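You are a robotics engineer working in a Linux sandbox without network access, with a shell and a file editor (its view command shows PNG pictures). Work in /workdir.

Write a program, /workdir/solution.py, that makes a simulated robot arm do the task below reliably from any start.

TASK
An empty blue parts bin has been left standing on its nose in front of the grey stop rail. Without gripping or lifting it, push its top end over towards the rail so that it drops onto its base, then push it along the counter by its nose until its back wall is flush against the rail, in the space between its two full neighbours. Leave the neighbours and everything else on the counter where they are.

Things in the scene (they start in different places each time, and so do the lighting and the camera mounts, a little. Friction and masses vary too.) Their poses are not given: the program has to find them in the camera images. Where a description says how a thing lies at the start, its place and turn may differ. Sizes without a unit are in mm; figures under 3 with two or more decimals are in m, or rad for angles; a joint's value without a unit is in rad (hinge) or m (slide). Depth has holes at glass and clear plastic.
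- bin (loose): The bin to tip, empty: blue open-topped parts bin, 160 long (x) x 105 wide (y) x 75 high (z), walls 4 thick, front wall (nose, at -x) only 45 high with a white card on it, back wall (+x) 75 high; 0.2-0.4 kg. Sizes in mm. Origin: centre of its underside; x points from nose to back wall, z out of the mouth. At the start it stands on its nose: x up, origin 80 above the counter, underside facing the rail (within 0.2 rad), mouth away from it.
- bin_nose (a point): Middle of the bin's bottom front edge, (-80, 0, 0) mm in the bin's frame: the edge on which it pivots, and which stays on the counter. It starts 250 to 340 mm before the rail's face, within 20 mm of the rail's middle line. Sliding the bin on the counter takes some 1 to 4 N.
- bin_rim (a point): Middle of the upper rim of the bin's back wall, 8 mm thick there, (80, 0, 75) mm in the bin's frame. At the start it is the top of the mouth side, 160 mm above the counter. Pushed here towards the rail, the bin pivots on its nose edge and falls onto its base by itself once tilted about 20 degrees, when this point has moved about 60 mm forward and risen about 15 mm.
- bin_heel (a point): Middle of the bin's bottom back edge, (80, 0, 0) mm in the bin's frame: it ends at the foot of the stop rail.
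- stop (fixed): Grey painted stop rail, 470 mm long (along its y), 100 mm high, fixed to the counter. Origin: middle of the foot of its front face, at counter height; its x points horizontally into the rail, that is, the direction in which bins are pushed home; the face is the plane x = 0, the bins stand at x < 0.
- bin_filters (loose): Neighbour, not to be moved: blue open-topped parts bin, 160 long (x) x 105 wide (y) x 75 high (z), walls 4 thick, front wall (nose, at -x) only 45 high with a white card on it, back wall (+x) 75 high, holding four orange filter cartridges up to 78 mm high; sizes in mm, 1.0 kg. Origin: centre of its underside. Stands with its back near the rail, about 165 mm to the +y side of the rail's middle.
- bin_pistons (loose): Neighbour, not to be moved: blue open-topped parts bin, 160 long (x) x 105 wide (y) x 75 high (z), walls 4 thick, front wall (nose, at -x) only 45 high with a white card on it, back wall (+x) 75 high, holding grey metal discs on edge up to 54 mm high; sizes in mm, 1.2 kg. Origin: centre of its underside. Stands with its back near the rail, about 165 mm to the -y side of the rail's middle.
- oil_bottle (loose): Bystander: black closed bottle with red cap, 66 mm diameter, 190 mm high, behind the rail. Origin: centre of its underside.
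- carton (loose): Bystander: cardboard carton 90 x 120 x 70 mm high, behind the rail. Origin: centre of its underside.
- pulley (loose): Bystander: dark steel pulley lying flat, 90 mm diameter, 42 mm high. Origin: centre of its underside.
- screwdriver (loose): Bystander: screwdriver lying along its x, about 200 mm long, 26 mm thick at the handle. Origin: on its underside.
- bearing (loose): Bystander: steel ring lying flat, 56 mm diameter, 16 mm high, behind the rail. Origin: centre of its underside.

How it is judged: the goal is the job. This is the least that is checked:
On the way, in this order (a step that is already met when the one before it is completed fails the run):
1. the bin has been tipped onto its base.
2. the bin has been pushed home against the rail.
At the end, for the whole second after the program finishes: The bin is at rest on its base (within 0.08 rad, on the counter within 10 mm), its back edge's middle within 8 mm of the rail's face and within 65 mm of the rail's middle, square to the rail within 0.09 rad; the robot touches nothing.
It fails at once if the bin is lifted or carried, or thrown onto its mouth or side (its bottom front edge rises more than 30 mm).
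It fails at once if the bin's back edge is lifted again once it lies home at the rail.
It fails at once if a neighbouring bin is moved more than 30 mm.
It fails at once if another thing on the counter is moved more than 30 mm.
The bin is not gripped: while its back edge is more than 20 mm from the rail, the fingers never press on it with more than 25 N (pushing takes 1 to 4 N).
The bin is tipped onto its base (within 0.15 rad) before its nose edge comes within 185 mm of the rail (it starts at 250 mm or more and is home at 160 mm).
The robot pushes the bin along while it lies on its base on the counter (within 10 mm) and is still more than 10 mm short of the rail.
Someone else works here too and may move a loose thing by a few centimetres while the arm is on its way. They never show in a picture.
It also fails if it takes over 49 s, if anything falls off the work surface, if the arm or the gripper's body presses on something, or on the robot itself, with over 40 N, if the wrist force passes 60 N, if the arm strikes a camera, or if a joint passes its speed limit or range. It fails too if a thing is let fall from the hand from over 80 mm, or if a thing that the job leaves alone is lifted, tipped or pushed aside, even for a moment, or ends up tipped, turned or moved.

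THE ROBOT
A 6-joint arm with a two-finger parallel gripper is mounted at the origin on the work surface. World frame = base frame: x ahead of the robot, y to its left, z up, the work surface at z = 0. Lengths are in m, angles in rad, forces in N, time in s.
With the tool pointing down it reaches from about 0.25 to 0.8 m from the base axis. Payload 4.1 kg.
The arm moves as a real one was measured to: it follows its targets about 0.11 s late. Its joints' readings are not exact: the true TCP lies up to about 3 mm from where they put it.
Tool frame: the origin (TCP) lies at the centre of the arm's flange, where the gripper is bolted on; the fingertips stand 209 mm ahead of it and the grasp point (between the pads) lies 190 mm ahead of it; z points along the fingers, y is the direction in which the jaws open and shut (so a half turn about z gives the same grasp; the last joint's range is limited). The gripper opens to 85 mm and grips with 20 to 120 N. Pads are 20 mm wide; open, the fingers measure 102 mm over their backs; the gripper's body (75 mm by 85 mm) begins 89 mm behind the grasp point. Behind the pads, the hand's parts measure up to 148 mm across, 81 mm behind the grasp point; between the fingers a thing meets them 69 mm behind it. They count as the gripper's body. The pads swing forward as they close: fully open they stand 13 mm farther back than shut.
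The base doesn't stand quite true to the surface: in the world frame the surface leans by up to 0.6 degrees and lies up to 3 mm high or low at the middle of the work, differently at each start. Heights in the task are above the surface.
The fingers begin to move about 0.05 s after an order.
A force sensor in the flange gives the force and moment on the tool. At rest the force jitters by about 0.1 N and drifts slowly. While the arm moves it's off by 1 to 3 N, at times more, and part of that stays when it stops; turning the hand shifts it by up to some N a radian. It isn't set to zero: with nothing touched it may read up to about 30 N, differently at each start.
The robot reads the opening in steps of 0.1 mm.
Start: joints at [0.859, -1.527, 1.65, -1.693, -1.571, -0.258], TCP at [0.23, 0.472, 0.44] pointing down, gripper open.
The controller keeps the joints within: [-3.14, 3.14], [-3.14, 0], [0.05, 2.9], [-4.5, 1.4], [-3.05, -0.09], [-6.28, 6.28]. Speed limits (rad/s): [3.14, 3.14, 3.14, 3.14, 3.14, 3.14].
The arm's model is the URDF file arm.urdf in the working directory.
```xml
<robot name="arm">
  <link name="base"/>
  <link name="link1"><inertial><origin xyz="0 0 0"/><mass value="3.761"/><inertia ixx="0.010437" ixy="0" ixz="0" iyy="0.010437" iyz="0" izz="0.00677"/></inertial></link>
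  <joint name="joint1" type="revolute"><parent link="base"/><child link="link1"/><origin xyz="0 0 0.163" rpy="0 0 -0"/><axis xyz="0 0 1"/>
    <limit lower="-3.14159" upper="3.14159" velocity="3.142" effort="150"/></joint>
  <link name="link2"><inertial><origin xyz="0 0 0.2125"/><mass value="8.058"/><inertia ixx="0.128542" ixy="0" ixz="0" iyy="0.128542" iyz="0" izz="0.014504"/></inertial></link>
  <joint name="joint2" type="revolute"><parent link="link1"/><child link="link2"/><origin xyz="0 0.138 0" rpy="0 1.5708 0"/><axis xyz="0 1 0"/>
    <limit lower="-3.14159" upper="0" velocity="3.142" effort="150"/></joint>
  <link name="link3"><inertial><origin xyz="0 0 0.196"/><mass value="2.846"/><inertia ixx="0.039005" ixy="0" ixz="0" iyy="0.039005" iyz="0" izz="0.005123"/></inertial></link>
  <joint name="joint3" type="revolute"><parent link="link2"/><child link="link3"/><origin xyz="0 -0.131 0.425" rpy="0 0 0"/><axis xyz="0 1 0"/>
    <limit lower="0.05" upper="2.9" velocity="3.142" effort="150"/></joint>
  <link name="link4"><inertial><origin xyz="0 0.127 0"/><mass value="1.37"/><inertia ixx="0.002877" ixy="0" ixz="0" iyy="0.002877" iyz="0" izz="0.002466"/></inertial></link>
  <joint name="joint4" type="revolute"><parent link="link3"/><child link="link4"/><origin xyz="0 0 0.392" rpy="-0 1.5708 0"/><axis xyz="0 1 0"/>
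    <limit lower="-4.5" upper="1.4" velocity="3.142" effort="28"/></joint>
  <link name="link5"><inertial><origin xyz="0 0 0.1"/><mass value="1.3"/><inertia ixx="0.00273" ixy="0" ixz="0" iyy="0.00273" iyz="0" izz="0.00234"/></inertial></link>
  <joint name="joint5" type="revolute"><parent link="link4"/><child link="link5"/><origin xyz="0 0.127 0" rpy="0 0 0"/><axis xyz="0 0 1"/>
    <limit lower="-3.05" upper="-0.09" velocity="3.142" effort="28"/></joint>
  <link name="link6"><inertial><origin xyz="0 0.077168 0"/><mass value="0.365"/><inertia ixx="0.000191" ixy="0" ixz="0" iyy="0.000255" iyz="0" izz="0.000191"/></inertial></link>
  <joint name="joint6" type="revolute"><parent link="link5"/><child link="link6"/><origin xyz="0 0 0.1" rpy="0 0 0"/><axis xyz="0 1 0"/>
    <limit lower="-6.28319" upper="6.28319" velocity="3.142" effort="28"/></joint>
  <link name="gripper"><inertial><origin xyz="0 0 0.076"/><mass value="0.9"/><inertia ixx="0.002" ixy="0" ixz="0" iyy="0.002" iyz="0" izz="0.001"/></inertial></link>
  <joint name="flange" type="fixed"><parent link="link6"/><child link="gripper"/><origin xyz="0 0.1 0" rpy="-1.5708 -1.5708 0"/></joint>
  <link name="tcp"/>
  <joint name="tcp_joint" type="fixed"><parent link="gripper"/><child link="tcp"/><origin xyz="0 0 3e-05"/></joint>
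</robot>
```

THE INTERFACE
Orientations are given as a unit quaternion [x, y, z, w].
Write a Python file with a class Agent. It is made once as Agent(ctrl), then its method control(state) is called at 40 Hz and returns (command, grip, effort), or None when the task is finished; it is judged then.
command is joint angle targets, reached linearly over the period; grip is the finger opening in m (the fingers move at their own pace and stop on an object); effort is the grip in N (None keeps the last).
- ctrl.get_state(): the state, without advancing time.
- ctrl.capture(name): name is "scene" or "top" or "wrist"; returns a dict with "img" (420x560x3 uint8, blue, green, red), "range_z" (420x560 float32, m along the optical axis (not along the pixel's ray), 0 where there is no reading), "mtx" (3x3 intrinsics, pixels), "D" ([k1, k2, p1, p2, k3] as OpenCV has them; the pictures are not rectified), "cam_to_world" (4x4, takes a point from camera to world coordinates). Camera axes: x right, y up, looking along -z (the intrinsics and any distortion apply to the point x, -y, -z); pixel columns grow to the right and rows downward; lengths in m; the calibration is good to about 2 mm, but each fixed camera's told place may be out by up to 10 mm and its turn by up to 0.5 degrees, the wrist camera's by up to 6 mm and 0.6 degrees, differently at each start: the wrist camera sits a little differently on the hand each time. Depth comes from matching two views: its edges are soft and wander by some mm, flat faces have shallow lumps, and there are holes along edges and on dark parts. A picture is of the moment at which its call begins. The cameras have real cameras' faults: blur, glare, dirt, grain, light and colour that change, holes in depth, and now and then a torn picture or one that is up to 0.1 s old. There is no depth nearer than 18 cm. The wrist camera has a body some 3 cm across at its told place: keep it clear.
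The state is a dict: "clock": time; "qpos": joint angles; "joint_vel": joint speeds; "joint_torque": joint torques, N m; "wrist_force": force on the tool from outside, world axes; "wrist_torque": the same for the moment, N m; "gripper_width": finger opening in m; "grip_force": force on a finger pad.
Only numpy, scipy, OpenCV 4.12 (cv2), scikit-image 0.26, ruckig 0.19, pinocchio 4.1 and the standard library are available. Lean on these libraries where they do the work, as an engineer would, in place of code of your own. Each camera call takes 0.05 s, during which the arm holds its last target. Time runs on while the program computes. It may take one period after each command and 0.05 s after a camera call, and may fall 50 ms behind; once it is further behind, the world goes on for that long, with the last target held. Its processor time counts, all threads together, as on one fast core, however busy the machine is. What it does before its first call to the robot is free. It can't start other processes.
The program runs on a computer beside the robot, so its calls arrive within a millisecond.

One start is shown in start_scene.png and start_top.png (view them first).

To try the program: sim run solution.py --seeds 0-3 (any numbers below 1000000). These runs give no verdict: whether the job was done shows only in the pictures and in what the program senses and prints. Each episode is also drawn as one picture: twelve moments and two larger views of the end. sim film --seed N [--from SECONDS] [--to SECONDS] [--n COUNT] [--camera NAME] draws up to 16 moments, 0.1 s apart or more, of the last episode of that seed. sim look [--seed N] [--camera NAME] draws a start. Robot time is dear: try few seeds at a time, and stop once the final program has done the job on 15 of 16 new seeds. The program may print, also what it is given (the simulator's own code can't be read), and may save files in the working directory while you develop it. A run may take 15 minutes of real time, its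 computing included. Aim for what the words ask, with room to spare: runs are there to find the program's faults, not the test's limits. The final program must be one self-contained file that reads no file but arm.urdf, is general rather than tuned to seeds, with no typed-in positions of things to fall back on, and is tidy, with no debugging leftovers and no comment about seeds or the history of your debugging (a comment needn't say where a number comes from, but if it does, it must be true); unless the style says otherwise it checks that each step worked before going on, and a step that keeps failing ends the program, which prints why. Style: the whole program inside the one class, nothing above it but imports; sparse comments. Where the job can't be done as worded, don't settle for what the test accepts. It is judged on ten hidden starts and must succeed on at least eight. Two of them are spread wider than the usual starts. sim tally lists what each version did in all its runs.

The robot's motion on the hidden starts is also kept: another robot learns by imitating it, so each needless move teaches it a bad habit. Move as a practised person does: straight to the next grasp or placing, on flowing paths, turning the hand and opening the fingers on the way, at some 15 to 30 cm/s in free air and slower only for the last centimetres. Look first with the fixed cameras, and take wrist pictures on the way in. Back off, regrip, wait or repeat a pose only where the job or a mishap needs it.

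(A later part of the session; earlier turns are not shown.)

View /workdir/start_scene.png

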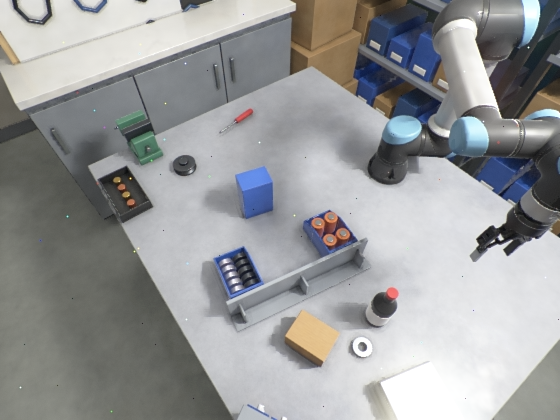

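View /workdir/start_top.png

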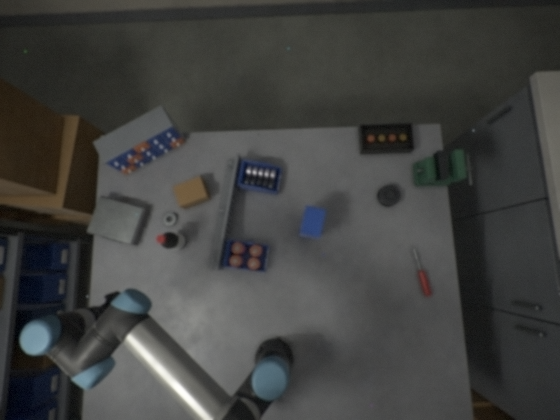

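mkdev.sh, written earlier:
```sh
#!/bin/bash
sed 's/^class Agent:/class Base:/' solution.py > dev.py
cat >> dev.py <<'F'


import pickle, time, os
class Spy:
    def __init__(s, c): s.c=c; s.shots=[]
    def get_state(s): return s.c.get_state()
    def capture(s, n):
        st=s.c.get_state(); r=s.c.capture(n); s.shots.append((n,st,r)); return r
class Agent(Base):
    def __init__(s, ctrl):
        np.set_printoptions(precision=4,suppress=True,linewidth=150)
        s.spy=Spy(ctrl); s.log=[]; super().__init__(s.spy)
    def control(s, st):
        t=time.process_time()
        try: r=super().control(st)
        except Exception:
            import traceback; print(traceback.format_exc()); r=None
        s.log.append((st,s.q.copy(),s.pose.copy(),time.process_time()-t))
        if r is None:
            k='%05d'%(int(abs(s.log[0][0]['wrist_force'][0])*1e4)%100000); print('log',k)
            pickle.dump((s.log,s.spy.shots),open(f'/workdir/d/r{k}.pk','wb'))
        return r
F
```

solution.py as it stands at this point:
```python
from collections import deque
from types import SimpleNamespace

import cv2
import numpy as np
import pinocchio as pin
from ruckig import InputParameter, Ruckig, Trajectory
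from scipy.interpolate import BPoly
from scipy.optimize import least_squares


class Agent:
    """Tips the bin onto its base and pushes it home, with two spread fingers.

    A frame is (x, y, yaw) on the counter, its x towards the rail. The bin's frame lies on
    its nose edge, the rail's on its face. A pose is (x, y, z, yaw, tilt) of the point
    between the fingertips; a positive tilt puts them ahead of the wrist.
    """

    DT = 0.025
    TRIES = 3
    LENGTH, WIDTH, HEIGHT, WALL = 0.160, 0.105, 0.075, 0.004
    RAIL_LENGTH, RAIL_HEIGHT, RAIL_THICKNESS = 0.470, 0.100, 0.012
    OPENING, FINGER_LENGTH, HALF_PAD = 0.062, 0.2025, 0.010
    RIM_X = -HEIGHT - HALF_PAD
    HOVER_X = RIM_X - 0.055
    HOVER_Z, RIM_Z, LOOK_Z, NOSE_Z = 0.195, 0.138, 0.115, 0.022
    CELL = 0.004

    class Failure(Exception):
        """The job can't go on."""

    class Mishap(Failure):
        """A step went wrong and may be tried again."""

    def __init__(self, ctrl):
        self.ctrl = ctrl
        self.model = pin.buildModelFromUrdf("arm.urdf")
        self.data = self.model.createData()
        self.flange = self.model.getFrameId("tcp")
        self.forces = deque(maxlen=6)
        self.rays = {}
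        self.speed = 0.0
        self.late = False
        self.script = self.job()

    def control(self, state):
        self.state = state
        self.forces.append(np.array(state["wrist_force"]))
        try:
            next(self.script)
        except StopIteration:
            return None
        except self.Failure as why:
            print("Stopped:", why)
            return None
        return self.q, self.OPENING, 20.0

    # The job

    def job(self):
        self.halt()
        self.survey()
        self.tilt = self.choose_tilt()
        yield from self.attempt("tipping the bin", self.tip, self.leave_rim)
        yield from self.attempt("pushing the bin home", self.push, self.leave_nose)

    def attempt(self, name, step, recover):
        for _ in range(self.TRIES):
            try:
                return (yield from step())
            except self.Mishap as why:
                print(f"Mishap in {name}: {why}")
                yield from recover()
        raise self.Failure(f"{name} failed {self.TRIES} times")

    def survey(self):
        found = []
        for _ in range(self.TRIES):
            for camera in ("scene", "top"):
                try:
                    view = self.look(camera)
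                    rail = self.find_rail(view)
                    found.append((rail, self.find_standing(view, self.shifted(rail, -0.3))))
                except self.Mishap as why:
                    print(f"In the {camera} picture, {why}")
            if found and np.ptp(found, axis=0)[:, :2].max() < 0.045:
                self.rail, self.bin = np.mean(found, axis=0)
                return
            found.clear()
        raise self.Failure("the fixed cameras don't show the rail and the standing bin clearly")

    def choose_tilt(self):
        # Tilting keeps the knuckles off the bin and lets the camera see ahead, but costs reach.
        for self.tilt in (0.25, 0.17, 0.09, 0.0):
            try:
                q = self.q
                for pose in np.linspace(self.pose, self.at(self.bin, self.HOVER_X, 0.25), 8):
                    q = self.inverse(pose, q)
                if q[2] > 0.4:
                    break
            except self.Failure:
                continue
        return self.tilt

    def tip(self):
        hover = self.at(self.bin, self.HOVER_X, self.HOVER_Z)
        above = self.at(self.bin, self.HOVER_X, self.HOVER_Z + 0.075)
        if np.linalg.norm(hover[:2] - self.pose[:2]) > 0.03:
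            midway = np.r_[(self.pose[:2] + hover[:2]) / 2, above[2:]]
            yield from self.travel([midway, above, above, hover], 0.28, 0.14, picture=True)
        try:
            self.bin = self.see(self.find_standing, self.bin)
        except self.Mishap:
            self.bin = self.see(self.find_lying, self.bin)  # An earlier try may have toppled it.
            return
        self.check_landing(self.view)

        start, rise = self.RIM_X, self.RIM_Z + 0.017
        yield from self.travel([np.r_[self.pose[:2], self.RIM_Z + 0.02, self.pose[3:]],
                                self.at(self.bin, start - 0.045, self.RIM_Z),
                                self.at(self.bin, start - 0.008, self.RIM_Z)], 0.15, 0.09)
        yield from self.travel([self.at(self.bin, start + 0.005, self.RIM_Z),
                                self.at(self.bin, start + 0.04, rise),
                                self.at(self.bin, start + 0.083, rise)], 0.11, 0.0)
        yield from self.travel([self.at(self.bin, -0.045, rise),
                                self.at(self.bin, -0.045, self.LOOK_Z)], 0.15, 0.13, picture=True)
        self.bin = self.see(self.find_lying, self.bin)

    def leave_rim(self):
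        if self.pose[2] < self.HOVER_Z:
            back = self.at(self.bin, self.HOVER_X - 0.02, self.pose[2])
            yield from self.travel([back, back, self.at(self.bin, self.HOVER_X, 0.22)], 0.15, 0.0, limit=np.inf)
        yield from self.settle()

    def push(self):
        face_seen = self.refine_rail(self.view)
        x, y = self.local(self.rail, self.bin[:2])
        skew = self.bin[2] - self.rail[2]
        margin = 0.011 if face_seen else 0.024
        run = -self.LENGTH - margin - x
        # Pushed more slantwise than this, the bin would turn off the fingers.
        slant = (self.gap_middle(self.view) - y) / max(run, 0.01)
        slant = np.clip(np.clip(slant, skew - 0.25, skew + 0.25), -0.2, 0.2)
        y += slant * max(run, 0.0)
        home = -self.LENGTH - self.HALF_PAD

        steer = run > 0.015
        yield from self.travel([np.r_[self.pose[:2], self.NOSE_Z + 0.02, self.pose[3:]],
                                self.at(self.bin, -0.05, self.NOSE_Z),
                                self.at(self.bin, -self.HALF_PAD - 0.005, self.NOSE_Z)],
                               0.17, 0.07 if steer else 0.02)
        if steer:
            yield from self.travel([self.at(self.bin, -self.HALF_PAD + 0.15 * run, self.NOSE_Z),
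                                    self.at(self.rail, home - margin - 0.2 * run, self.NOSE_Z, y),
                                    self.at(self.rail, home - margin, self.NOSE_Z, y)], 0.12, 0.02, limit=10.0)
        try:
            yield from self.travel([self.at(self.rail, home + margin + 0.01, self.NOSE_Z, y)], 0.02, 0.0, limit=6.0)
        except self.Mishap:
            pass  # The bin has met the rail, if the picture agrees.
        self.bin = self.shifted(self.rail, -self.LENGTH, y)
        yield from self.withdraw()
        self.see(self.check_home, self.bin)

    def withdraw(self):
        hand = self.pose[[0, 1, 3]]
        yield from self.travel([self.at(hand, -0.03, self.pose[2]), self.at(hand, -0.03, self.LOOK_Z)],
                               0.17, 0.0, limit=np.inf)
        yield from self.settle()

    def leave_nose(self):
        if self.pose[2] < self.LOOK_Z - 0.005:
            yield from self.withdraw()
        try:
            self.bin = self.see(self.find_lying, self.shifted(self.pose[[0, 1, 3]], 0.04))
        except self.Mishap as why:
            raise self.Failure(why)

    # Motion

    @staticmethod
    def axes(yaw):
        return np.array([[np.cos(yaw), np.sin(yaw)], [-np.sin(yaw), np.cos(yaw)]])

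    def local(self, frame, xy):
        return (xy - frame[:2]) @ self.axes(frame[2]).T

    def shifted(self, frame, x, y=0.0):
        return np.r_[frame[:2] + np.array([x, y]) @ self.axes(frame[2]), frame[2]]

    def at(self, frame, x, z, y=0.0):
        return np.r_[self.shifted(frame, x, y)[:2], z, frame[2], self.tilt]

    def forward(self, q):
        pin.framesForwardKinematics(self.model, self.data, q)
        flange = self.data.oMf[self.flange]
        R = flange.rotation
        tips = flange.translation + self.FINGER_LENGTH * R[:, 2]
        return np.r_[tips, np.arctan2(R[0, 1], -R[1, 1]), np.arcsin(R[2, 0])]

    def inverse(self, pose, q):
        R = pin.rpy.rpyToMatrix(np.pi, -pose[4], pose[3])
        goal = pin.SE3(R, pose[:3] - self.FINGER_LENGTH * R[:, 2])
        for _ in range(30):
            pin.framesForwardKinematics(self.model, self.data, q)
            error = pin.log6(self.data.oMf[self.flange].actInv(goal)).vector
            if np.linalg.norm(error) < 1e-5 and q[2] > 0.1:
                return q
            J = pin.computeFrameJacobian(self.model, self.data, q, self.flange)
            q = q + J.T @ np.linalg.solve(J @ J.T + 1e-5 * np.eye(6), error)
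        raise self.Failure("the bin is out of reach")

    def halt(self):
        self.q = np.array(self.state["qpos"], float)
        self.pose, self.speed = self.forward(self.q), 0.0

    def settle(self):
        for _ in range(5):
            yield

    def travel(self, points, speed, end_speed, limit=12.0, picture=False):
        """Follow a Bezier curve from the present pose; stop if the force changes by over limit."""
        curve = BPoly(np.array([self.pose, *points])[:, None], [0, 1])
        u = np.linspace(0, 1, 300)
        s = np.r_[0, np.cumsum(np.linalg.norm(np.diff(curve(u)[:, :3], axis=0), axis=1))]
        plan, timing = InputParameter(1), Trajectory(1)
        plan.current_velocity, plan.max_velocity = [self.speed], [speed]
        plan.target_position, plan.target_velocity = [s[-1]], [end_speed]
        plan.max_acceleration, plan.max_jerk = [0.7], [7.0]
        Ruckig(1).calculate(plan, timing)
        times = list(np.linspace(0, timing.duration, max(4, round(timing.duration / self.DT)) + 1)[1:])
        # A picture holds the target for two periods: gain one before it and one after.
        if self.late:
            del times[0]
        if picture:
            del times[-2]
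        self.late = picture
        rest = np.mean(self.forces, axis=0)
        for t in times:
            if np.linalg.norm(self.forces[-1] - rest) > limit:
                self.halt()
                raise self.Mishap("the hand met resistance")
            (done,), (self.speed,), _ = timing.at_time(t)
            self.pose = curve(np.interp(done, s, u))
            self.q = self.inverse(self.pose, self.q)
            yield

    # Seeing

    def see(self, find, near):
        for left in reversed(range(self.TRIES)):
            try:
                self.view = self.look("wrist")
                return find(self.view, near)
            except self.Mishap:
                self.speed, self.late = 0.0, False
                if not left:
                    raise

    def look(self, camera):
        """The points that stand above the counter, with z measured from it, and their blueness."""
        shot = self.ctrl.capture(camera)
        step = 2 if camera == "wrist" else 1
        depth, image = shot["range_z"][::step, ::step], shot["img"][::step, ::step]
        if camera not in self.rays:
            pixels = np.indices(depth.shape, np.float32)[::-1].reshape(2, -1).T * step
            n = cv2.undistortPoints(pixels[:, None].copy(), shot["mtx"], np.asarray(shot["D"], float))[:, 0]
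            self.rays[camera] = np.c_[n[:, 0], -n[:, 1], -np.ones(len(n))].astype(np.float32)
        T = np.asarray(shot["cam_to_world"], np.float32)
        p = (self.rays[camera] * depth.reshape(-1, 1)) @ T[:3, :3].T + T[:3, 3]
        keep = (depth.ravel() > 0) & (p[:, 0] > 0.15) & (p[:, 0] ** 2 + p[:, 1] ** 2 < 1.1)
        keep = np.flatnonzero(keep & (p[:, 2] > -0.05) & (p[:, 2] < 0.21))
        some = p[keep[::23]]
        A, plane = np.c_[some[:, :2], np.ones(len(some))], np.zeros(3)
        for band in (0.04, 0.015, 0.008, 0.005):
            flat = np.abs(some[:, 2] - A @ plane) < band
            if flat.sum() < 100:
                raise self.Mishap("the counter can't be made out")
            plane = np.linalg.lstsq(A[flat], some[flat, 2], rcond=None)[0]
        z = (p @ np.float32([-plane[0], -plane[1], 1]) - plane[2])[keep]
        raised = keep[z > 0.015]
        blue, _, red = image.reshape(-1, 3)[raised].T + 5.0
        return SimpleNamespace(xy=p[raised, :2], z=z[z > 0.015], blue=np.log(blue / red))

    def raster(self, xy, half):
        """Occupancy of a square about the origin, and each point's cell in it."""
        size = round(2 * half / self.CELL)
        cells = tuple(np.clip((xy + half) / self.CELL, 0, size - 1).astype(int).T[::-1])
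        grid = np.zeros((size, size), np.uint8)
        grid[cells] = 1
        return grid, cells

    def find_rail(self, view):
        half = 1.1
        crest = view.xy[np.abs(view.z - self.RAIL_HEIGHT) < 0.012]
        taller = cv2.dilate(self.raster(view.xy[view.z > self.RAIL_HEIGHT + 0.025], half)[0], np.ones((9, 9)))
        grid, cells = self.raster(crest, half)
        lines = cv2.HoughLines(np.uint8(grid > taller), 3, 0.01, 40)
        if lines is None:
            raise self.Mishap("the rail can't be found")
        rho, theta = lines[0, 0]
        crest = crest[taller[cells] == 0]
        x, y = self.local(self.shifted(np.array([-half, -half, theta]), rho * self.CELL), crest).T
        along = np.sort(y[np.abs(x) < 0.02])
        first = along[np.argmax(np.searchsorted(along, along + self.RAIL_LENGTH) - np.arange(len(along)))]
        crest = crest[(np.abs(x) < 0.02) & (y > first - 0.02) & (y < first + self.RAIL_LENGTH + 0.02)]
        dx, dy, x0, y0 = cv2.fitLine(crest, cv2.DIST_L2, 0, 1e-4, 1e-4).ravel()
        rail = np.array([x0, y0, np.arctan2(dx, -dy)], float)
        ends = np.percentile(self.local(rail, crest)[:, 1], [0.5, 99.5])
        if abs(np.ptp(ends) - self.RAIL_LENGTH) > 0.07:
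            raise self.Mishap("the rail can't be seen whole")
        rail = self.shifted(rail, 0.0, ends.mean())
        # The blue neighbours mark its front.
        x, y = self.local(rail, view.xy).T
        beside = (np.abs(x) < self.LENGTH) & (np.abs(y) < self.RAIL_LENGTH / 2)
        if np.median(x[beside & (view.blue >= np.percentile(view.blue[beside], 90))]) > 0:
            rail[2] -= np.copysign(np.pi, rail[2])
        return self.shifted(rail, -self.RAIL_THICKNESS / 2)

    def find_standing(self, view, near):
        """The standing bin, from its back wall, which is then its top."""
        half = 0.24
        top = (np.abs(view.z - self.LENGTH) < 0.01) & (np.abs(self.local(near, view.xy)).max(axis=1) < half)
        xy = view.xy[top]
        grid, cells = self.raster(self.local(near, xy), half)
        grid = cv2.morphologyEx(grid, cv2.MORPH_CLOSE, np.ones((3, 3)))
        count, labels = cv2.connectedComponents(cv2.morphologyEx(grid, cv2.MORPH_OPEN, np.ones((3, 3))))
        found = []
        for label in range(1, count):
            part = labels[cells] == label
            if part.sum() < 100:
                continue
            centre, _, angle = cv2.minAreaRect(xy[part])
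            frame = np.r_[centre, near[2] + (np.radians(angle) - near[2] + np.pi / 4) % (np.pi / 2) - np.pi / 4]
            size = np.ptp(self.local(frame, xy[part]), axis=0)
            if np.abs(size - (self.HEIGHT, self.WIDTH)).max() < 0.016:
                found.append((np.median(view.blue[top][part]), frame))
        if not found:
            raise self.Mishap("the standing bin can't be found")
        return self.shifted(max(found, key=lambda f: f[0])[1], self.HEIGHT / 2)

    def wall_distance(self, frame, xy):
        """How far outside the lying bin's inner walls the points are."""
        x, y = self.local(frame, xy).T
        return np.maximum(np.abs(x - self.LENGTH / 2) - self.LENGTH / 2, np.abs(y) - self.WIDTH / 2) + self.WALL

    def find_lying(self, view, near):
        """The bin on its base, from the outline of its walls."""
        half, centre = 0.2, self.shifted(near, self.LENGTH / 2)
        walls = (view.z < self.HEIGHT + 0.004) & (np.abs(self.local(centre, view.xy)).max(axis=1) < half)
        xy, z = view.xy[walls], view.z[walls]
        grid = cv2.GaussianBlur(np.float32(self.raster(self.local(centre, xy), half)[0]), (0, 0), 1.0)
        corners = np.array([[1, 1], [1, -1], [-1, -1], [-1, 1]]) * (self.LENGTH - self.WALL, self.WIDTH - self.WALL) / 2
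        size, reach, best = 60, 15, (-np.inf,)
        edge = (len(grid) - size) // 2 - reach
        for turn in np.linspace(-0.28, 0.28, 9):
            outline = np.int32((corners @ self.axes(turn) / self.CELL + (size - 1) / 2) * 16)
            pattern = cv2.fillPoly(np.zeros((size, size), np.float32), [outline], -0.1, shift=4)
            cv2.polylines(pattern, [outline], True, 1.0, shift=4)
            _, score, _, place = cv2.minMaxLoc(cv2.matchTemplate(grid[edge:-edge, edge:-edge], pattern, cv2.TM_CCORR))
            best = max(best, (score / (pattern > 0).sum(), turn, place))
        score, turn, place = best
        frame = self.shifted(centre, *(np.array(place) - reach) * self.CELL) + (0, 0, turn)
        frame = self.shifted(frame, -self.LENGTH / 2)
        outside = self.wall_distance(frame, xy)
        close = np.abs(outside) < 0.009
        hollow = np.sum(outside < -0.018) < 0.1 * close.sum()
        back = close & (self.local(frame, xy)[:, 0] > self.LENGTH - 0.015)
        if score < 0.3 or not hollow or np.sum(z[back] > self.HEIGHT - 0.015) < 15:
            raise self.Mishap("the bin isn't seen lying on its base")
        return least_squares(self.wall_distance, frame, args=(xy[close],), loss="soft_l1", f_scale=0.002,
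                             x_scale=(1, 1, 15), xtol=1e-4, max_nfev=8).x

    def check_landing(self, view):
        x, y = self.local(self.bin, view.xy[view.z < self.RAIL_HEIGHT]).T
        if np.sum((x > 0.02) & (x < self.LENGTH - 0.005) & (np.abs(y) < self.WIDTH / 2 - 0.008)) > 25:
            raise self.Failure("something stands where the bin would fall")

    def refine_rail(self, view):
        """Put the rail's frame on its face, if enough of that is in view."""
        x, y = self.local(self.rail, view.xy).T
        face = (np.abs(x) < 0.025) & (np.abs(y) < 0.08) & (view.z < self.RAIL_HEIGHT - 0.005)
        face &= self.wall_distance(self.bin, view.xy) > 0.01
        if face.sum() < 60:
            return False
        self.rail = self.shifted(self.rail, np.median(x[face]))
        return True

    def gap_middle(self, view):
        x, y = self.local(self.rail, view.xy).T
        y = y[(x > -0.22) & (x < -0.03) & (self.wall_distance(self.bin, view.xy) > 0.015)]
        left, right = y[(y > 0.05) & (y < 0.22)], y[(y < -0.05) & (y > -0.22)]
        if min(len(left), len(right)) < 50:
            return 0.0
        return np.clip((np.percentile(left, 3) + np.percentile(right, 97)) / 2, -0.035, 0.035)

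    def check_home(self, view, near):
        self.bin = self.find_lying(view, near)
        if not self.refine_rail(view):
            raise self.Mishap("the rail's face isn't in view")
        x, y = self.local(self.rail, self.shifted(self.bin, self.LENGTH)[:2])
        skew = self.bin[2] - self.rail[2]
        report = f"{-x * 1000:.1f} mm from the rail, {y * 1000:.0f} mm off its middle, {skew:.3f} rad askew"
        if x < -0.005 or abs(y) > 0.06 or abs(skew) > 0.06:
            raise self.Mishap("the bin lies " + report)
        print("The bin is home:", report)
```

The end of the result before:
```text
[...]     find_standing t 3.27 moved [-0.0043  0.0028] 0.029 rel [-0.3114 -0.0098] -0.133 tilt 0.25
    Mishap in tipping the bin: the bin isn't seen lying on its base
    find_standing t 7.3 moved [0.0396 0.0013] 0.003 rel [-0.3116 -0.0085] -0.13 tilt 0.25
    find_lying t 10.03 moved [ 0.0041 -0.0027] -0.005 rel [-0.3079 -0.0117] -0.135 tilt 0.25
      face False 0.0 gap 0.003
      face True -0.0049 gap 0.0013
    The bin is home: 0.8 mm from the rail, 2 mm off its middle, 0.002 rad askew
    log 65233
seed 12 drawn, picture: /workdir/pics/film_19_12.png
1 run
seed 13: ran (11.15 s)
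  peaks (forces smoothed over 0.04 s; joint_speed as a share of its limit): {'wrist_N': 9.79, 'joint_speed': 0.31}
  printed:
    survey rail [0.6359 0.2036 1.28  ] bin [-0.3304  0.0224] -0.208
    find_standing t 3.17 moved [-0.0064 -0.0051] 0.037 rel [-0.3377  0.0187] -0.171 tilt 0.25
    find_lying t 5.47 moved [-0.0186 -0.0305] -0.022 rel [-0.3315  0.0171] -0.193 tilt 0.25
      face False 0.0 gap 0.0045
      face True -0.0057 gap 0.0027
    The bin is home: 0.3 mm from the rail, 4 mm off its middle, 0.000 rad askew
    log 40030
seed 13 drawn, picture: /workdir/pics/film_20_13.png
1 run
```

```bash
cd /workdir; python - <<'E'
s=open('solution.py').read()
def rep(a,b):
    global s
    assert s.count(a)==1,a
    s=s.replace(a,b)
rep("""A pose is (x, y, z, yaw, tilt) of the point
    between the fingertips; a positive tilt puts them ahead of the wrist.""","""A pose is (x, y, z, yaw, tilt, roll) of the point
    between the fingertips; tilt puts them ahead of the wrist, roll to its left.""")
rep("self.tilt = self.choose_tilt()","self.choose_lean()")
i=s.index("    def choose_tilt"); j=s.index("    def tip(self)")
s=s[:i]+'''    def choose_lean(self):
        # Tilt lets the camera see ahead but costs reach; rolling away from the base wins it back.
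        outwards = -np.sign(self.local(self.bin, np.zeros(2))[1])
        for tilt, roll in ((0.25, 0.0), (0.2, 0.12), (0.12, 0.2), (0.0, 0.2)):
            self.lean = (tilt, outwards * roll)
            try:
                q = self.q
                for pose in np.linspace(self.pose, self.at(self.bin, self.HOVER_X - 0.02, 0.24), 8):
                    q = self.inverse(pose, q)
            except self.Failure:
                continue
            if q[2] > 0.45:
                return

'''+s[j:]
rep("z, frame[2], self.tilt]","z, frame[2], self.lean]")
rep("""        R = flange.rotation
        tips = flange.translation + self.FINGER_LENGTH * R[:, 2]
        return np.r_[tips, np.arctan2(R[0, 1], -R[1, 1]), np.arcsin(R[2, 0])]
""","""        roll, pitch, yaw = pin.rpy.matrixToRpy(flange.rotation * (1, -1, -1))
        return np.r_[flange.translation + self.FINGER_LENGTH * flange.rotation[:, 2], yaw, -pitch, roll]
""")
rep("rpyToMatrix(np.pi, ","rpyToMatrix(np.pi + pose[5], ")
rep("""        face = (np.abs(x) < 0.025) & (np.abs(y) < 0.08) & (view.z < self.RAIL_HEIGHT - 0.005)
        face &= self.wall_distance(self.bin, view.xy) > 0.01
        if face.sum() < 60:
            return False
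        self.rail = self.shifted(self.rail, np.median(x[face]))
""","""        between = (np.abs(x) < 0.06) & (np.abs(y) < 0.08) & (view.z < self.RAIL_HEIGHT - 0.005)
        x = x[between & (self.wall_distance(self.bin, view.xy) > 0.01)]
        if len(x) < 60 or np.median(np.abs(x - np.median(x))) > 0.003:
            return False
        self.rail = self.shifted(self.rail, np.median(x))
""")
rep("""        start, rise = self.RIM_X, self.RIM_Z + 0.017
""","""        # The stroke follows the rim's arc to past the balance point.
        start, rise = self.RIM_X, self.RIM_Z + 0.017
""")
open('solution.py','w').write(s)
E
sed -i "s/'tilt',s.tilt/'lean',s.lean/" mkdev.sh; ./mkdev.sh
cat > reach.py <<'E'
import numpy as np
from solution import Agent
q0=np.array([0.859,-1.527,1.65,-1.693,-1.571,-0.258])
for x,y,yaw in [(.67,-.29,1.7),(.72,-.33,1.5),(.75,-.33,1.75),(.78,-.36,1.7),(.35,-.3,.8),(.36,.05,.85),(.35,-.1,1.0),(.75,.08,1.7)]:
    a=Agent(None); b=np.array([x,y,yaw]); 
    def survey(): a.bin=b; a.rail=a.shifted(b,.3)
    a.survey=survey; a.view=None; a.see=lambda f,n:n; a.check_landing=lambda v:0; a.refine_rail=lambda v:True; a.gap_middle=lambda v:0
    st=dict(qpos=q0,wrist_force=np.zeros(3)); Q=[];P=[]
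    while (r:=a.control(st)) is not None: st['qpos']=r[0]; Q.append(r[0]); P.append(a.pose)
    Q=np.array(Q); P=np.array(P)
    print(x,y,yaw,a.lean,len(Q)/40,'vmax',np.abs(np.diff(Q,axis=0)).max().round(3)*40,'elbow',Q[:,2].min().round(2),Q[:,2].max().round(2),'rmin',np.hypot(P[:,0],P[:,1]).min().round(2),np.abs(a.forward(Q[-1])-a.pose).max().round(6))
E
python reach.py
mk(){ sed 's/^class Agent(Base):/class Dev(Base):/' dev.py > $1; cat >> $1; }
mk f1.py <<'E'
class Agent(Dev):
    def survey(s):
        super().survey(); s.bin=s.shifted(s.bin,0.035,0.03); s.n=0
    def refine_rail(s,v):
        r=super().refine_rail(v); s.n+=1
        if s.n==1: s.rail=s.shifted(s.rail,-0.035); return True
        return r
E
mk f4.py <<'E'
class Agent(Dev):
    def choose_lean(s): s.lean=(0.0,-0.2)
E
sim run f1.py --seeds 11; sim run f4.py --seeds 14
```

```text
0.67 -0.29 1.7 (0.12, np.float64(-0.2)) 10.9 vmax 1.04 elbow 0.73 1.95 rmin 0.42 0.0
0.72 -0.33 1.5 (0.0, np.float64(-0.2)) 11.05 vmax 1.08 elbow 0.7 1.92 rmin 0.42 0.0
Stopped: the bin is out of reach
0.75 -0.33 1.75 (0.0, np.float64(-0.2)) 4.025 vmax 3.5999999999999996 elbow 0.19 1.89 rmin 0.44 0.005541
Stopped: the bin is out of reach
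0.78 -0.36 1.7 (0.0, np.float64(-0.2)) 4.025 vmax 5.28 elbow 0.12 1.88 rmin 0.44 0.005969
0.35 -0.3 0.8 (0.25, np.float64(-0.0)) 10.4 vmax 1.6400000000000001 elbow 1.65 2.19 rmin 0.24 0.0
0.36 0.05 0.85 (0.25, np.float64(-0.0)) 9.2 vmax 1.56 elbow 1.65 2.6 rmin 0.26 0.0
0.35 -0.1 1.0 (0.25, np.float64(-0.0)) 9.775 vmax 1.48 elbow 1.65 2.46 rmin 0.26 0.0
0.75 0.08 1.7 (0.25, np.float64(-0.0)) 10.0 vmax 1.04 elbow 0.68 1.76 rmin 0.5 0.0
seed 11: ran (15.32 s)
  peaks (forces smoothed over 0.04 s; joint_speed as a share of its limit): {'wrist_N': 9.49, 'joint_speed': 0.39}
  printed:
    survey rail [0.5403 0.1003 1.2144] bin [-0.3238  0.0148] -0.143
    find_standing t 3.25 moved [-0.036  -0.0386] 0.004 rel [-0.326   0.0065] -0.139 lean (0.25, np.float64(-0.0))
    find_lying t 5.47 moved [0.0058 0.0002] -0.003 rel [-0.3202  0.0059] -0.142 lean (0.25, np.float64(-0.0))
      face False 0.0 gap -0.0107
      face True 0.0353 gap -0.0123
      face True 0.0 gap -0.0123
      face True -0.0 gap -0.0123
    Mishap in pushing the bin home: the bin lies 19.6 mm from the rail, -10 mm off its middle, 0.000 rad askew
    find_lying t 10.12 moved [-0.0054  0.0002] -0.001 rel [-0.1797 -0.0104] -0.001 lean (0.25, np.float64(-0.0))
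      face True 0.0001 gap -0.0123
      face True -0.0001 gap -0.0126
    The bin is home: 0.2 mm from the rail, -11 mm off its middle, 0.001 rad askew
    log 25072
seed 11 drawn, picture: /workdir/pics/film_21_11.png
1 run
seed 14: ran (11.15 s)
  peaks (forces smoothed over 0.04 s; joint_speed as a share of its limit): {'wrist_N': 11.0, 'joint_speed': 0.31}
  printed:
    survey rail [0.5594 0.023  1.4674] bin [-0.2788  0.0034] 0.054
    find_standing t 3.8 moved [-0.0123  0.0001] 0.01 rel [-0.291   0.0028] 0.064 lean (0.0, -0.2)
    find_lying t 5.97 moved [ 0.0072 -0.0021] -0.003 rel [-0.2838  0.0012] 0.061 lean (0.0, -0.2)
      face False 0.0 gap 0.002
      face True -0.011 gap -0.0004
    The bin is home: -0.2 mm from the rail, 1 mm off its middle, -0.004 rad askew
    log 03320
seed 14 drawn, picture: /workdir/pics/film_22_14.png
1 run
```

```bash
cd /workdir; python - <<'E'
s=open('solution.py').read()
a="""            if q[2] > 0.45:
                return
"""
assert a in s
s=s.replace(a,"""            if q[2] > (0.45 if tilt else 0.2):
                return
        raise self.Failure("the bin is out of reach")
""")
s=s.replace("""        self.rays = {}
""","""        self.rays = {}
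        self.view = None
""")
open('solution.py','w').write(s)
E
python reach.py 2>&1 | head -3; sim run solution.py --seeds 100-107; sed -n 1,185p solution.py
```

```text
0.67 -0.29 1.7 (0.12, np.float64(-0.2)) 10.9 vmax 1.04 elbow 0.73 1.95 rmin 0.42 0.0
0.72 -0.33 1.5 (0.0, np.float64(-0.2)) 11.05 vmax 1.08 elbow 0.7 1.92 rmin 0.42 0.0
Stopped: the bin is out of reach
seed 100: ran (10.51 s, 0.36 s of it while the program computed)
  peaks (forces smoothed over 0.04 s; joint_speed as a share of its limit): {'wrist_N': 9.17, 'joint_speed': 0.31}
  printed:
    The bin is home: 0.4 mm from the rail, 2 mm off its middle, 0.005 rad askew
seed 101: ran (11.63 s, 0.21 s of it while the program computed)
  peaks (forces smoothed over 0.04 s; joint_speed as a share of its limit): {'wrist_N': 8.3, 'joint_speed': 0.35}
  printed:
    The bin is home: 1.3 mm from the rail, 3 mm off its middle, 0.010 rad askew
seed 102: ran (11.12 s, 0.53 s of it while the program computed)
  peaks (forces smoothed over 0.04 s; joint_speed as a share of its limit): {'wrist_N': 9.07, 'joint_speed': 0.37}
  printed:
    The bin is home: 0.4 mm from the rail, 3 mm off its middle, 0.005 rad askew
seed 103: ran (11.27 s, 0.45 s of it while the program computed)
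  peaks (forces smoothed over 0.04 s; joint_speed as a share of its limit): {'wrist_N': 7.9, 'joint_speed': 0.36}
  printed:
    The bin is home: 0.5 mm from the rail, -3 mm off its middle, 0.001 rad askew
seed 104: ran (11.47 s, 0.09 s of it while the program computed)
  peaks (forces smoothed over 0.04 s; joint_speed as a share of its limit): {'wrist_N': 9.09, 'joint_speed': 0.33}
  printed:
    The bin is home: 0.2 mm from the rail, 5 mm off its middle, 0.003 rad askew
seed 105: ran (11.32 s, 0.62 s of it while the program computed)
  peaks (forces smoothed over 0.04 s; joint_speed as a share of its limit): {'wrist_N': 9.18, 'joint_speed': 0.3}
  printed:
    The bin is home: 0.9 mm from the rail, 0 mm off its middle, 0.012 rad askew
seed 106: ran (11.24 s, 0.84 s of it while the program computed)
  peaks (forces smoothed over 0.04 s; joint_speed as a share of its limit): {'wrist_N': 8.44, 'joint_speed': 0.27}
  printed:
    The bin is home: 0.2 mm from the rail, -10 mm off its middle, 0.003 rad askew
seed 107: ran (11.18 s, 0.28 s of it while the program computed)
  peaks (forces smoothed over 0.04 s; joint_speed as a share of its limit): {'wrist_N': 8.79, 'joint_speed': 0.34}
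  printed:
    The bin is home: 1.2 mm from the rail, 11 mm off its middle, 0.013 rad askew
seed 100 drawn, picture: /workdir/pics/film_30_100.png
seed 101 drawn, picture: /workdir/pics/film_30_101.png
seed 102 drawn, picture: /workdir/pics/film_30_102.png
seed 103 drawn, picture: /workdir/pics/film_30_103.png
seed 104 drawn, picture: /workdir/pics/film_30_104.png
seed 105 drawn, picture: /workdir/pics/film_30_105.png
seed 106 drawn, picture: /workdir/pics/film_30_106.png
seed 107 drawn, picture: /workdir/pics/film_30_107.png
8 run
from collections import deque
from types import SimpleNamespace

import cv2
import numpy as np
import pinocchio as pin
from ruckig import InputParameter, Ruckig, Trajectory
from scipy.interpolate import BPoly
from scipy.optimize import least_squares


class Agent:
    """Tips the bin onto its base and pushes it home, with two spread fingers.

    A frame is (x, y, yaw) on the counter, its x towards the rail. The bin's frame lies on
    its nose edge, the rail's on its face. A pose is (x, y, z, yaw, tilt, roll) of the point
    between the fingertips; tilt puts them ahead of the wrist, roll to its left.
    """

    DT = 0.025
    TRIES = 3
    LENGTH, WIDTH, HEIGHT, WALL = 0.160, 0.105, 0.075, 0.004
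    RAIL_LENGTH, RAIL_HEIGHT, RAIL_THICKNESS = 0.470, 0.100, 0.012
    OPENING, FINGER_LENGTH, HALF_PAD = 0.062, 0.2025, 0.010
    RIM_X = -HEIGHT - HALF_PAD
    HOVER_X = RIM_X - 0.055
    HOVER_Z, RIM_Z, LOOK_Z, NOSE_Z = 0.195, 0.138, 0.115, 0.022
    CELL = 0.004

    class Failure(Exception):
        """The job can't go on."""

    class Mishap(Failure):
        """A step went wrong and may be tried again."""

    def __init__(self, ctrl):
        self.ctrl = ctrl
        self.model = pin.buildModelFromUrdf("arm.urdf")
        self.data = self.model.createData()
        self.flange = self.model.getFrameId("tcp")
        self.forces = deque(maxlen=6)
        self.rays = {}
        self.view = None
        self.speed = 0.0
        self.late = False
        self.script = self.job()

    def control(self, state):
        self.state = state
        self.forces.append(np.array(state["wrist_force"]))
        try:
            next(self.script)
        except StopIteration:
            return None
        except self.Failure as why:
            print("Stopped:", why)
            return None
        return self.q, self.OPENING, 20.0

    # The job

    def job(self):
        self.halt()
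        self.survey()
        self.choose_lean()
        yield from self.attempt("tipping the bin", self.tip, self.leave_rim)
        yield from self.attempt("pushing the bin home", self.push, self.leave_nose)

    def attempt(self, name, step, recover):
        for _ in range(self.TRIES):
            try:
                return (yield from step())
            except self.Mishap as why:
                print(f"Mishap in {name}: {why}")
                yield from recover()
        raise self.Failure(f"{name} failed {self.TRIES} times")

    def survey(self):
        found = []
        for _ in range(self.TRIES):
            for camera in ("scene", "top"):
                try:
                    view = self.look(camera)
                    rail = self.find_rail(view)
                    found.append((rail, self.find_standing(view, self.shifted(rail, -0.3))))
                except self.Mishap as why:
                    print(f"In the {camera} picture, {why}")
            if found and np.ptp(found, axis=0)[:, :2].max() < 0.045:
                self.rail, self.bin = np.mean(found, axis=0)
                return
            found.clear()
        raise self.Failure("the fixed cameras don't show the rail and the standing bin clearly")

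    def choose_lean(self):
        # Tilt lets the camera see ahead but costs reach; rolling away from the base wins it back.
        outwards = -np.sign(self.local(self.bin, np.zeros(2))[1])
        for tilt, roll in ((0.25, 0.0), (0.2, 0.12), (0.12, 0.2), (0.0, 0.2)):
            self.lean = (tilt, outwards * roll)
            try:
                q = self.q
                for pose in np.linspace(self.pose, self.at(self.bin, self.HOVER_X - 0.02, 0.24), 8):
                    q = self.inverse(pose, q)
            except self.Failure:
                continue
            if q[2] > (0.45 if tilt else 0.2):
                return
        raise self.Failure("the bin is out of reach")

    def tip(self):
        hover = self.at(self.bin, self.HOVER_X, self.HOVER_Z)
        above = self.at(self.bin, self.HOVER_X, self.HOVER_Z + 0.075)
        if np.linalg.norm(hover[:2] - self.pose[:2]) > 0.03:
            midway = np.r_[(self.pose[:2] + hover[:2]) / 2, above[2:]]
            yield from self.travel([midway, above, above, hover], 0.28, 0.14, picture=True)
        try:
            self.bin = self.see(self.find_standing, self.bin)
        except self.Mishap:
            self.bin = self.see(self.find_lying, self.bin)  # An earlier try may have toppled it.
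            return
        self.check_landing(self.view)

        # The stroke follows the rim's arc to past the balance point.
        start, rise = self.RIM_X, self.RIM_Z + 0.017
        yield from self.travel([np.r_[self.pose[:2], self.RIM_Z + 0.02, self.pose[3:]],
                                self.at(self.bin, start - 0.045, self.RIM_Z),
                                self.at(self.bin, start - 0.008, self.RIM_Z)], 0.15, 0.09)
        yield from self.travel([self.at(self.bin, start + 0.005, self.RIM_Z),
                                self.at(self.bin, start + 0.04, rise),
                                self.at(self.bin, start + 0.083, rise)], 0.11, 0.0)
        yield from self.travel([self.at(self.bin, -0.045, rise),
                                self.at(self.bin, -0.045, self.LOOK_Z)], 0.15, 0.13, picture=True)
        self.bin = self.see(self.find_lying, self.bin)

    def leave_rim(self):
        if self.pose[2] < self.HOVER_Z:
            back = self.at(self.bin, self.HOVER_X - 0.02, self.pose[2])
            yield from self.travel([back, back, self.at(self.bin, self.HOVER_X, 0.22)], 0.15, 0.0, limit=np.inf)
        yield from self.settle()

    def push(self):
        face_seen = self.refine_rail(self.view)
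        x, y = self.local(self.rail, self.bin[:2])
        skew = self.bin[2] - self.rail[2]
        margin = 0.011 if face_seen else 0.024
        run = -self.LENGTH - margin - x
        # Pushed more slantwise than this, the bin would turn off the fingers.
        slant = (self.gap_middle(self.view) - y) / max(run, 0.01)
        slant = np.clip(np.clip(slant, skew - 0.25, skew + 0.25), -0.2, 0.2)
        y += slant * max(run, 0.0)
        home = -self.LENGTH - self.HALF_PAD

        steer = run > 0.015
        yield from self.travel([np.r_[self.pose[:2], self.NOSE_Z + 0.02, self.pose[3:]],
                                self.at(self.bin, -0.05, self.NOSE_Z),
                                self.at(self.bin, -self.HALF_PAD - 0.005, self.NOSE_Z)],
                               0.17, 0.07 if steer else 0.02)
        if steer:
            yield from self.travel([self.at(self.bin, -self.HALF_PAD + 0.15 * run, self.NOSE_Z),
                                    self.at(self.rail, home - margin - 0.2 * run, self.NOSE_Z, y),
                                    self.at(self.rail, home - margin, self.NOSE_Z, y)], 0.12, 0.02, limit=10.0)
        try:
            yield from self.travel([self.at(self.rail, home + margin + 0.01, self.NOSE_Z, y)], 0.02, 0.0, limit=6.0)
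        except self.Mishap:
            pass  # The bin has met the rail, if the picture agrees.
        self.bin = self.shifted(self.rail, -self.LENGTH, y)
        yield from self.withdraw()
        self.see(self.check_home, self.bin)

    def withdraw(self):
        hand = self.pose[[0, 1, 3]]
        yield from self.travel([self.at(hand, -0.03, self.pose[2]), self.at(hand, -0.03, self.LOOK_Z)],
                               0.17, 0.0, limit=np.inf)
        yield from self.settle()

    def leave_nose(self):
        if self.pose[2] < self.LOOK_Z - 0.005:
            yield from self.withdraw()
        try:
            self.bin = self.see(self.find_lying, self.shifted(self.pose[[0, 1, 3]], 0.04))
        except self.Mishap as why:
            raise self.Failure(why)

    # Motion

    @staticmethod
```

```bash
cd /workdir; ./mkdev.sh; sed 's/^class Agent(Base):/class Dev(Base):/' dev.py > f5.py; cat >> f5.py <<'E'
import resource
class Agent(Dev):
    def __init__(s,c):
        print('threads',cv2.getNumThreads(),{k:v for k,v in os.environ.items() if 'THREAD' in k or 'MALLOC' in k})
        super().__init__(c)
        for n in ('look','find_rail','find_standing','find_lying','choose_lean'):
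            def w(f,n):
                def g(*a):
                    t=time.process_time(); r0=resource.getrusage(0); r=f(*a); r1=resource.getrusage(0)
                    print('   ',n,round(time.process_time()-t,3),'sys',round(r1.ru_stime-r0.ru_stime,3),'faults',r1.ru_minflt-r0.ru_minflt); return r
                g.__name__=n; return g
            setattr(s,n,w(getattr(s,n),n))
    def control(s,st):
        if s.log and st['clock']-s.log[-1][0]['clock']>.03: print('gap',round(s.log[-1][0]['clock'],2),round(st['clock']-s.log[-1][0]['clock'],3))
        return super().control(st)
E
sim run f5.py --seeds 105-106
```

```text
seed 105: ran (10.67 s)
  peaks (forces smoothed over 0.04 s; joint_speed as a share of its limit): {'wrist_N': 9.13, 'joint_speed': 0.3}
  printed:
    threads 1 {'MALLOC_ARENA_MAX': '2', 'OPENBLAS_NUM_THREADS': '1', 'OPENCV_FOR_THREADS_NUM': '1', 'OMP_NUM_THREADS': '1'}
        look 0.104 sys 0.016 faults 5755
        find_rail 0.007 sys 0.0 faults 35
        find_standing 0.003 sys 0.0 faults 10
        look 0.381 sys 0.31 faults 818
        find_rail 0.006 sys 0.0 faults 5
        find_standing 0.003 sys 0.0 faults 2
    survey rail [0.6525 0.251  1.3501] bin [-0.3015 -0.0111] 0.024
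        choose_lean 0.005 sys 0.0 faults 10
    gap 0.0 0.125
        look 0.04 sys 0.0 faults 2
        find_standing 0.003 sys 0.0 faults 0
    find_standing t 3.17 moved [-0.0083 -0.0014] 0.01 rel [-0.3098 -0.0126] 0.034 lean (0.25, np.float64(-0.0))
    gap 3.17 0.075
        look 0.029 sys 0.0 faults 0
        find_lying 0.073 sys 0.001 faults 55
    find_lying t 5.35 moved [ 0.0052 -0.0009] 0.013 rel [-0.3046 -0.0134] 0.047 lean (0.25, np.float64(-0.0))
      face False 0.0 gap -0.0002
    gap 5.35 0.075
        look 0.019 sys 0.001 faults 0
        find_lying 0.047 sys 0.0 faults 5
      face True -0.0074 gap -0.0032
    The bin is home: 0.6 mm from the rail, 1 mm off its middle, 0.013 rad askew
    log 68992
seed 106: ran (10.37 s)
  peaks (forces smoothed over 0.04 s; joint_speed as a share of its limit): {'wrist_N': 8.35, 'joint_speed': 0.27}
  printed:
    threads 1 {'MALLOC_ARENA_MAX': '2', 'OPENBLAS_NUM_THREADS': '1', 'OPENCV_FOR_THREADS_NUM': '1', 'OMP_NUM_THREADS': '1'}
        look 0.098 sys 0.02 faults 5394
        find_rail 0.007 sys 0.0 faults 35
        find_standing 0.004 sys 0.0 faults 9
        look 0.067 sys 0.0 faults 818
        find_rail 0.003 sys 0.0 faults 3
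        find_standing 0.002 sys 0.0 faults 2
    survey rail [0.6877 0.1209 1.3371] bin [-0.2521 -0.0177] -0.113
        choose_lean 0.002 sys 0.0 faults 10
    gap 0.0 0.125
        look 0.045 sys 0.008 faults 1220
        find_standing 0.003 sys 0.0 faults 0
    find_standing t 3.48 moved [0.0047 0.0004] -0.002 rel [-0.2473 -0.0179] -0.115 lean (0.25, np.float64(-0.0))
    gap 3.48 0.075
        look 0.038 sys 0.004 faults 844
        find_lying 0.073 sys 0.0 faults 56
    find_lying t 5.7 moved [ 0.0065 -0.0012] -0.005 rel [-0.241  -0.0198] -0.12 lean (0.25, np.float64(-0.0))
      face True 0.0048 gap -0.0062
    gap 5.7 0.075
        look 0.02 sys 0.004 faults 447
        find_lying 0.043 sys 0.0 faults 5
      face True -0.0006 gap -0.0072
    The bin is home: 0.1 mm from the rail, -11 mm off its middle, 0.001 rad askew
    log 15920
seed 105 drawn, picture: /workdir/pics/film_32_105.png
seed 106 drawn, picture: /workdir/pics/film_32_106.png
2 run
```

```bash
cd /workdir; sim run solution.py --seeds 108-115; python - <<'E'
import cv2,glob,numpy as np,re
T=[]
for s in range(100,116):
    f=sorted([f for f in glob.glob(f'pics/film_*_{s}.png') if '_32_' not in f])[-1]
    im=cv2.imread(f)[675:]; im=cv2.resize(np.hstack([im[:300,:600],im[50:350,700:1100]]),None,fx=.6,fy=.6,interpolation=cv2.INTER_AREA)
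    cv2.putText(im,str(s),(5,170),0,.6,(0,0,255),2); T.append(im)
T+=[T[0]*0]*2
cv2.imwrite('a.png',np.vstack([np.hstack(T[i:i+3]) for i in range(0,18,3)]))
E
sim tally
```

View /workdir/a.png

```text
seed 108: ran (12.34 s, 0.14 s of it while the program computed)
  peaks (forces smoothed over 0.04 s; joint_speed as a share of its limit): {'wrist_N': 9.54, 'joint_speed': 0.32}
  printed:
    The bin is home: 0.2 mm from the rail, -5 mm off its middle, -0.002 rad askew
seed 109: ran (10.57 s, 0.25 s of it while the program computed)
  peaks (forces smoothed over 0.04 s; joint_speed as a share of its limit): {'wrist_N': 7.74, 'joint_speed': 0.34}
  printed:
    The bin is home: 0.6 mm from the rail, -7 mm off its middle, -0.004 rad askew
seed 110: ran (11.48 s, 0.13 s of it while the program computed)
  peaks (forces smoothed over 0.04 s; joint_speed as a share of its limit): {'wrist_N': 9.81, 'joint_speed': 0.34}
  printed:
    The bin is home: 0.0 mm from the rail, -7 mm off its middle, 0.004 rad askew
seed 111: ran (11.23 s, 0.28 s of it while the program computed)
  peaks (forces smoothed over 0.04 s; joint_speed as a share of its limit): {'wrist_N': 7.76, 'joint_speed': 0.31}
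  printed:
    The bin is home: 1.4 mm from the rail, 4 mm off its middle, 0.009 rad askew
seed 112: ran (11.57 s, 0.07 s of it while the program computed)
  peaks (forces smoothed over 0.04 s; joint_speed as a share of its limit): {'wrist_N': 8.43, 'joint_speed': 0.31}
  printed:
    The bin is home: 0.8 mm from the rail, 8 mm off its middle, 0.008 rad askew
seed 113: ran (10.57 s)
  peaks (forces smoothed over 0.04 s; joint_speed as a share of its limit): {'wrist_N': 9.29, 'joint_speed': 0.37}
  printed:
    The bin is home: 0.8 mm from the rail, 2 mm off its middle, 0.002 rad askew
seed 114: ran (12.37 s, 1.23 s of it while the program computed)
  peaks (forces smoothed over 0.04 s; joint_speed as a share of its limit): {'wrist_N': 9.82, 'joint_speed': 0.33}
  printed:
    The bin is home: -0.1 mm from the rail, -10 mm off its middle, 0.004 rad askew
seed 115: ran (13.31 s, 1.03 s of it while the program computed)
  peaks (forces smoothed over 0.04 s; joint_speed as a share of its limit): {'wrist_N': 8.4, 'joint_speed': 0.32}
  printed:
    The bin is home: 0.6 mm from the rail, 3 mm off its middle, -0.002 rad askew
seed 108 drawn, picture: /workdir/pics/film_40_108.png
seed 109 drawn, picture: /workdir/pics/film_40_109.png
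seed 110 drawn, picture: /workdir/pics/film_40_110.png
seed 111 drawn, picture: /workdir/pics/film_40_111.png
seed 112 drawn, picture: /workdir/pics/film_40_112.png
seed 113 drawn, picture: /workdir/pics/film_40_113.png
seed 114 drawn, picture: /workdir/pics/film_40_114.png
seed 115 drawn, picture: /workdir/pics/film_40_115.png
8 run
version 1, grab.py: 6 runs, on seeds 0-5; peak wrist force 0 N, highest fall 0 mm, largest shift of a thing to be left alone 0 mm
version 2, dev.py: 3 runs, on seeds 0-2; peak wrist force 15 N, highest fall 22 mm, largest shift of a thing to be left alone 0 mm
version 3, dev.py: 8 runs, on seeds 3-10; peak wrist force 11 N, highest fall 27 mm, largest shift of a thing to be left alone 0 mm
version 4, f1.py: 1 runs, on seeds 11; peak wrist force 2 N, highest fall 26 mm, largest shift of a thing to be left alone 0 mm
version 5, f2.py: 1 runs, on seeds 12; peak wrist force 8 N, highest fall 19 mm, largest shift of a thing to be left alone 0 mm
version 6, f3.py: 1 runs, on seeds 13; peak wrist force 10 N, highest fall 20 mm, largest shift of a thing to be left alone 0 mm
version 7, f1.py: 1 runs, on seeds 11; peak wrist force 10 N, highest fall 26 mm, largest shift of a thing to be left alone 0 mm
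version 8, f4.py: 1 runs, on seeds 14; peak wrist force 11 N, highest fall 23 mm, largest shift of a thing to be left alone 0 mm
version 9, solution.py as it stands: 16 runs, on seeds 100-115; peak wrist force 10 N, highest fall 28 mm, largest shift of a thing to be left alone 0 mm
version 10, f5.py: 2 runs, on seeds 105-106; peak wrist force 9 N, highest fall 22 mm, largest shift of a thing to be left alone 0 mm
```

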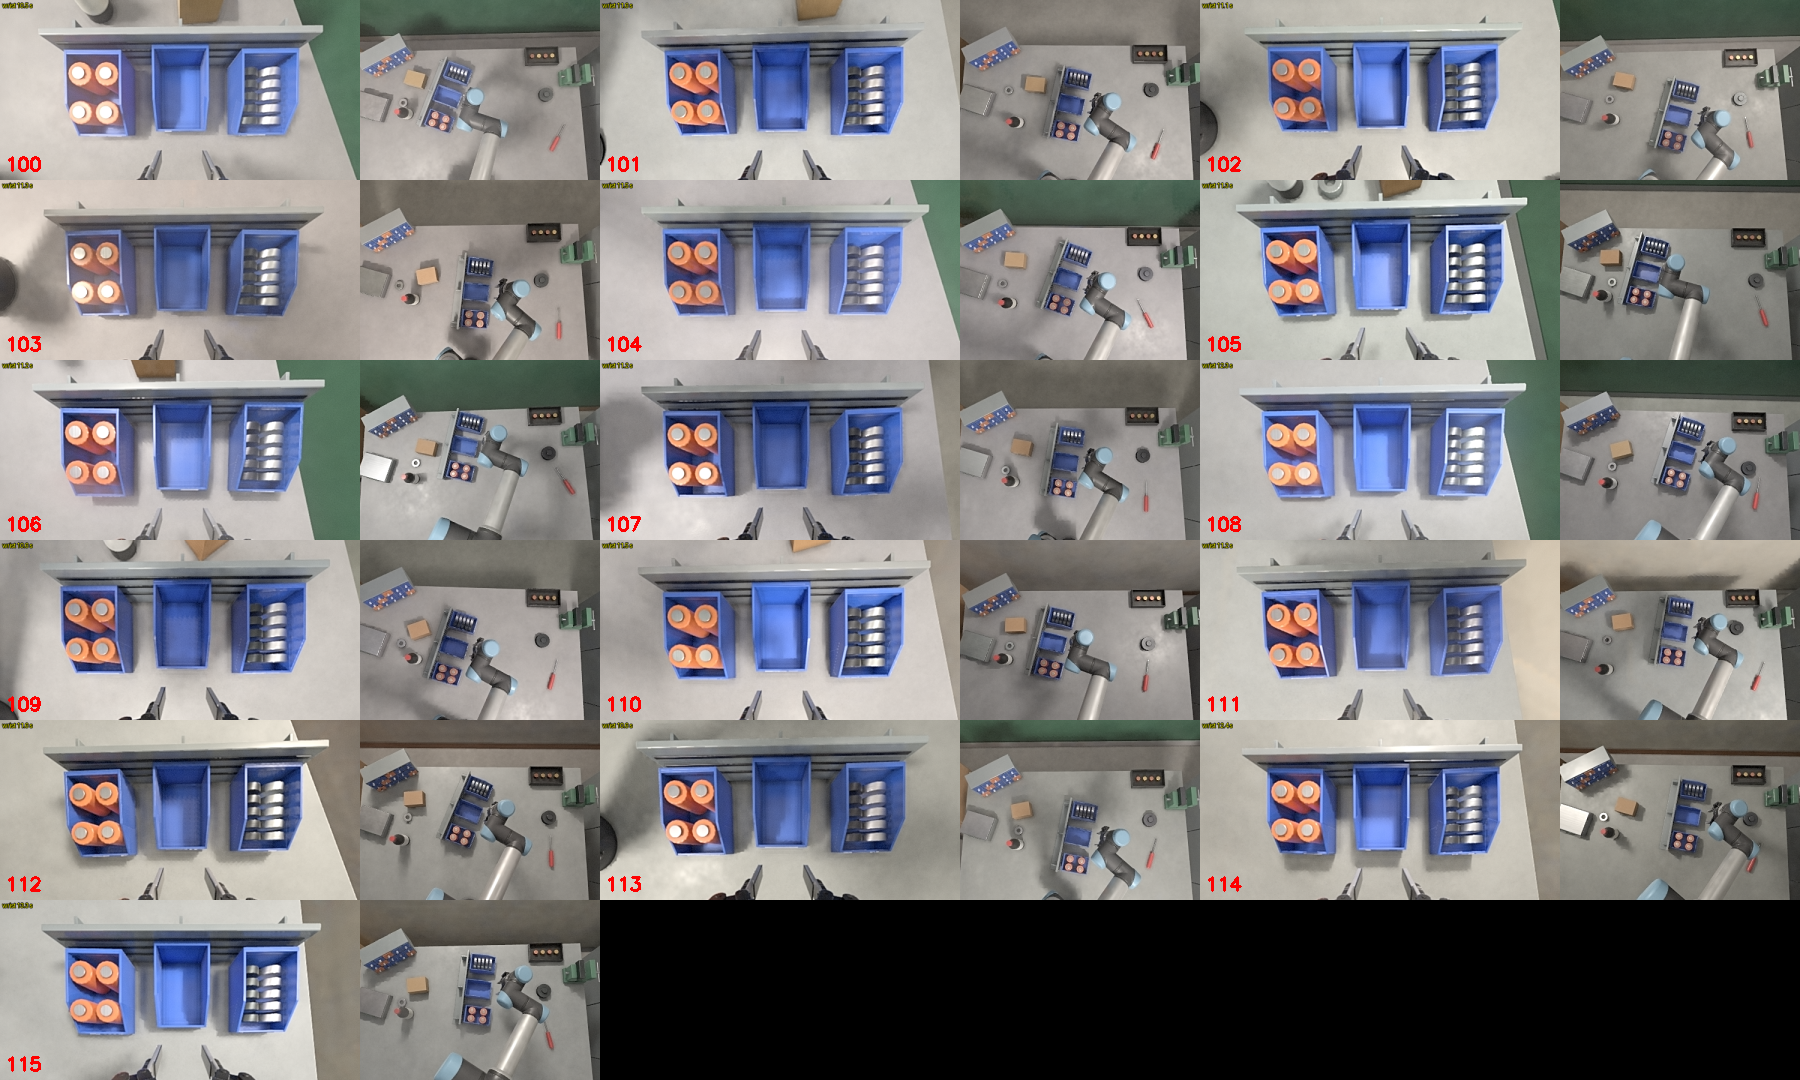

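```bash
cd /workdir; rm -rf d __pycache__ a.png b.png c.png dev.py f?.py grab.py mkdev.sh v.py p.py t.py w.py l.py e.py reach.py; ls
```

```text
arm.urdf
pics
solution.py
start_scene.png
start_top.png
```

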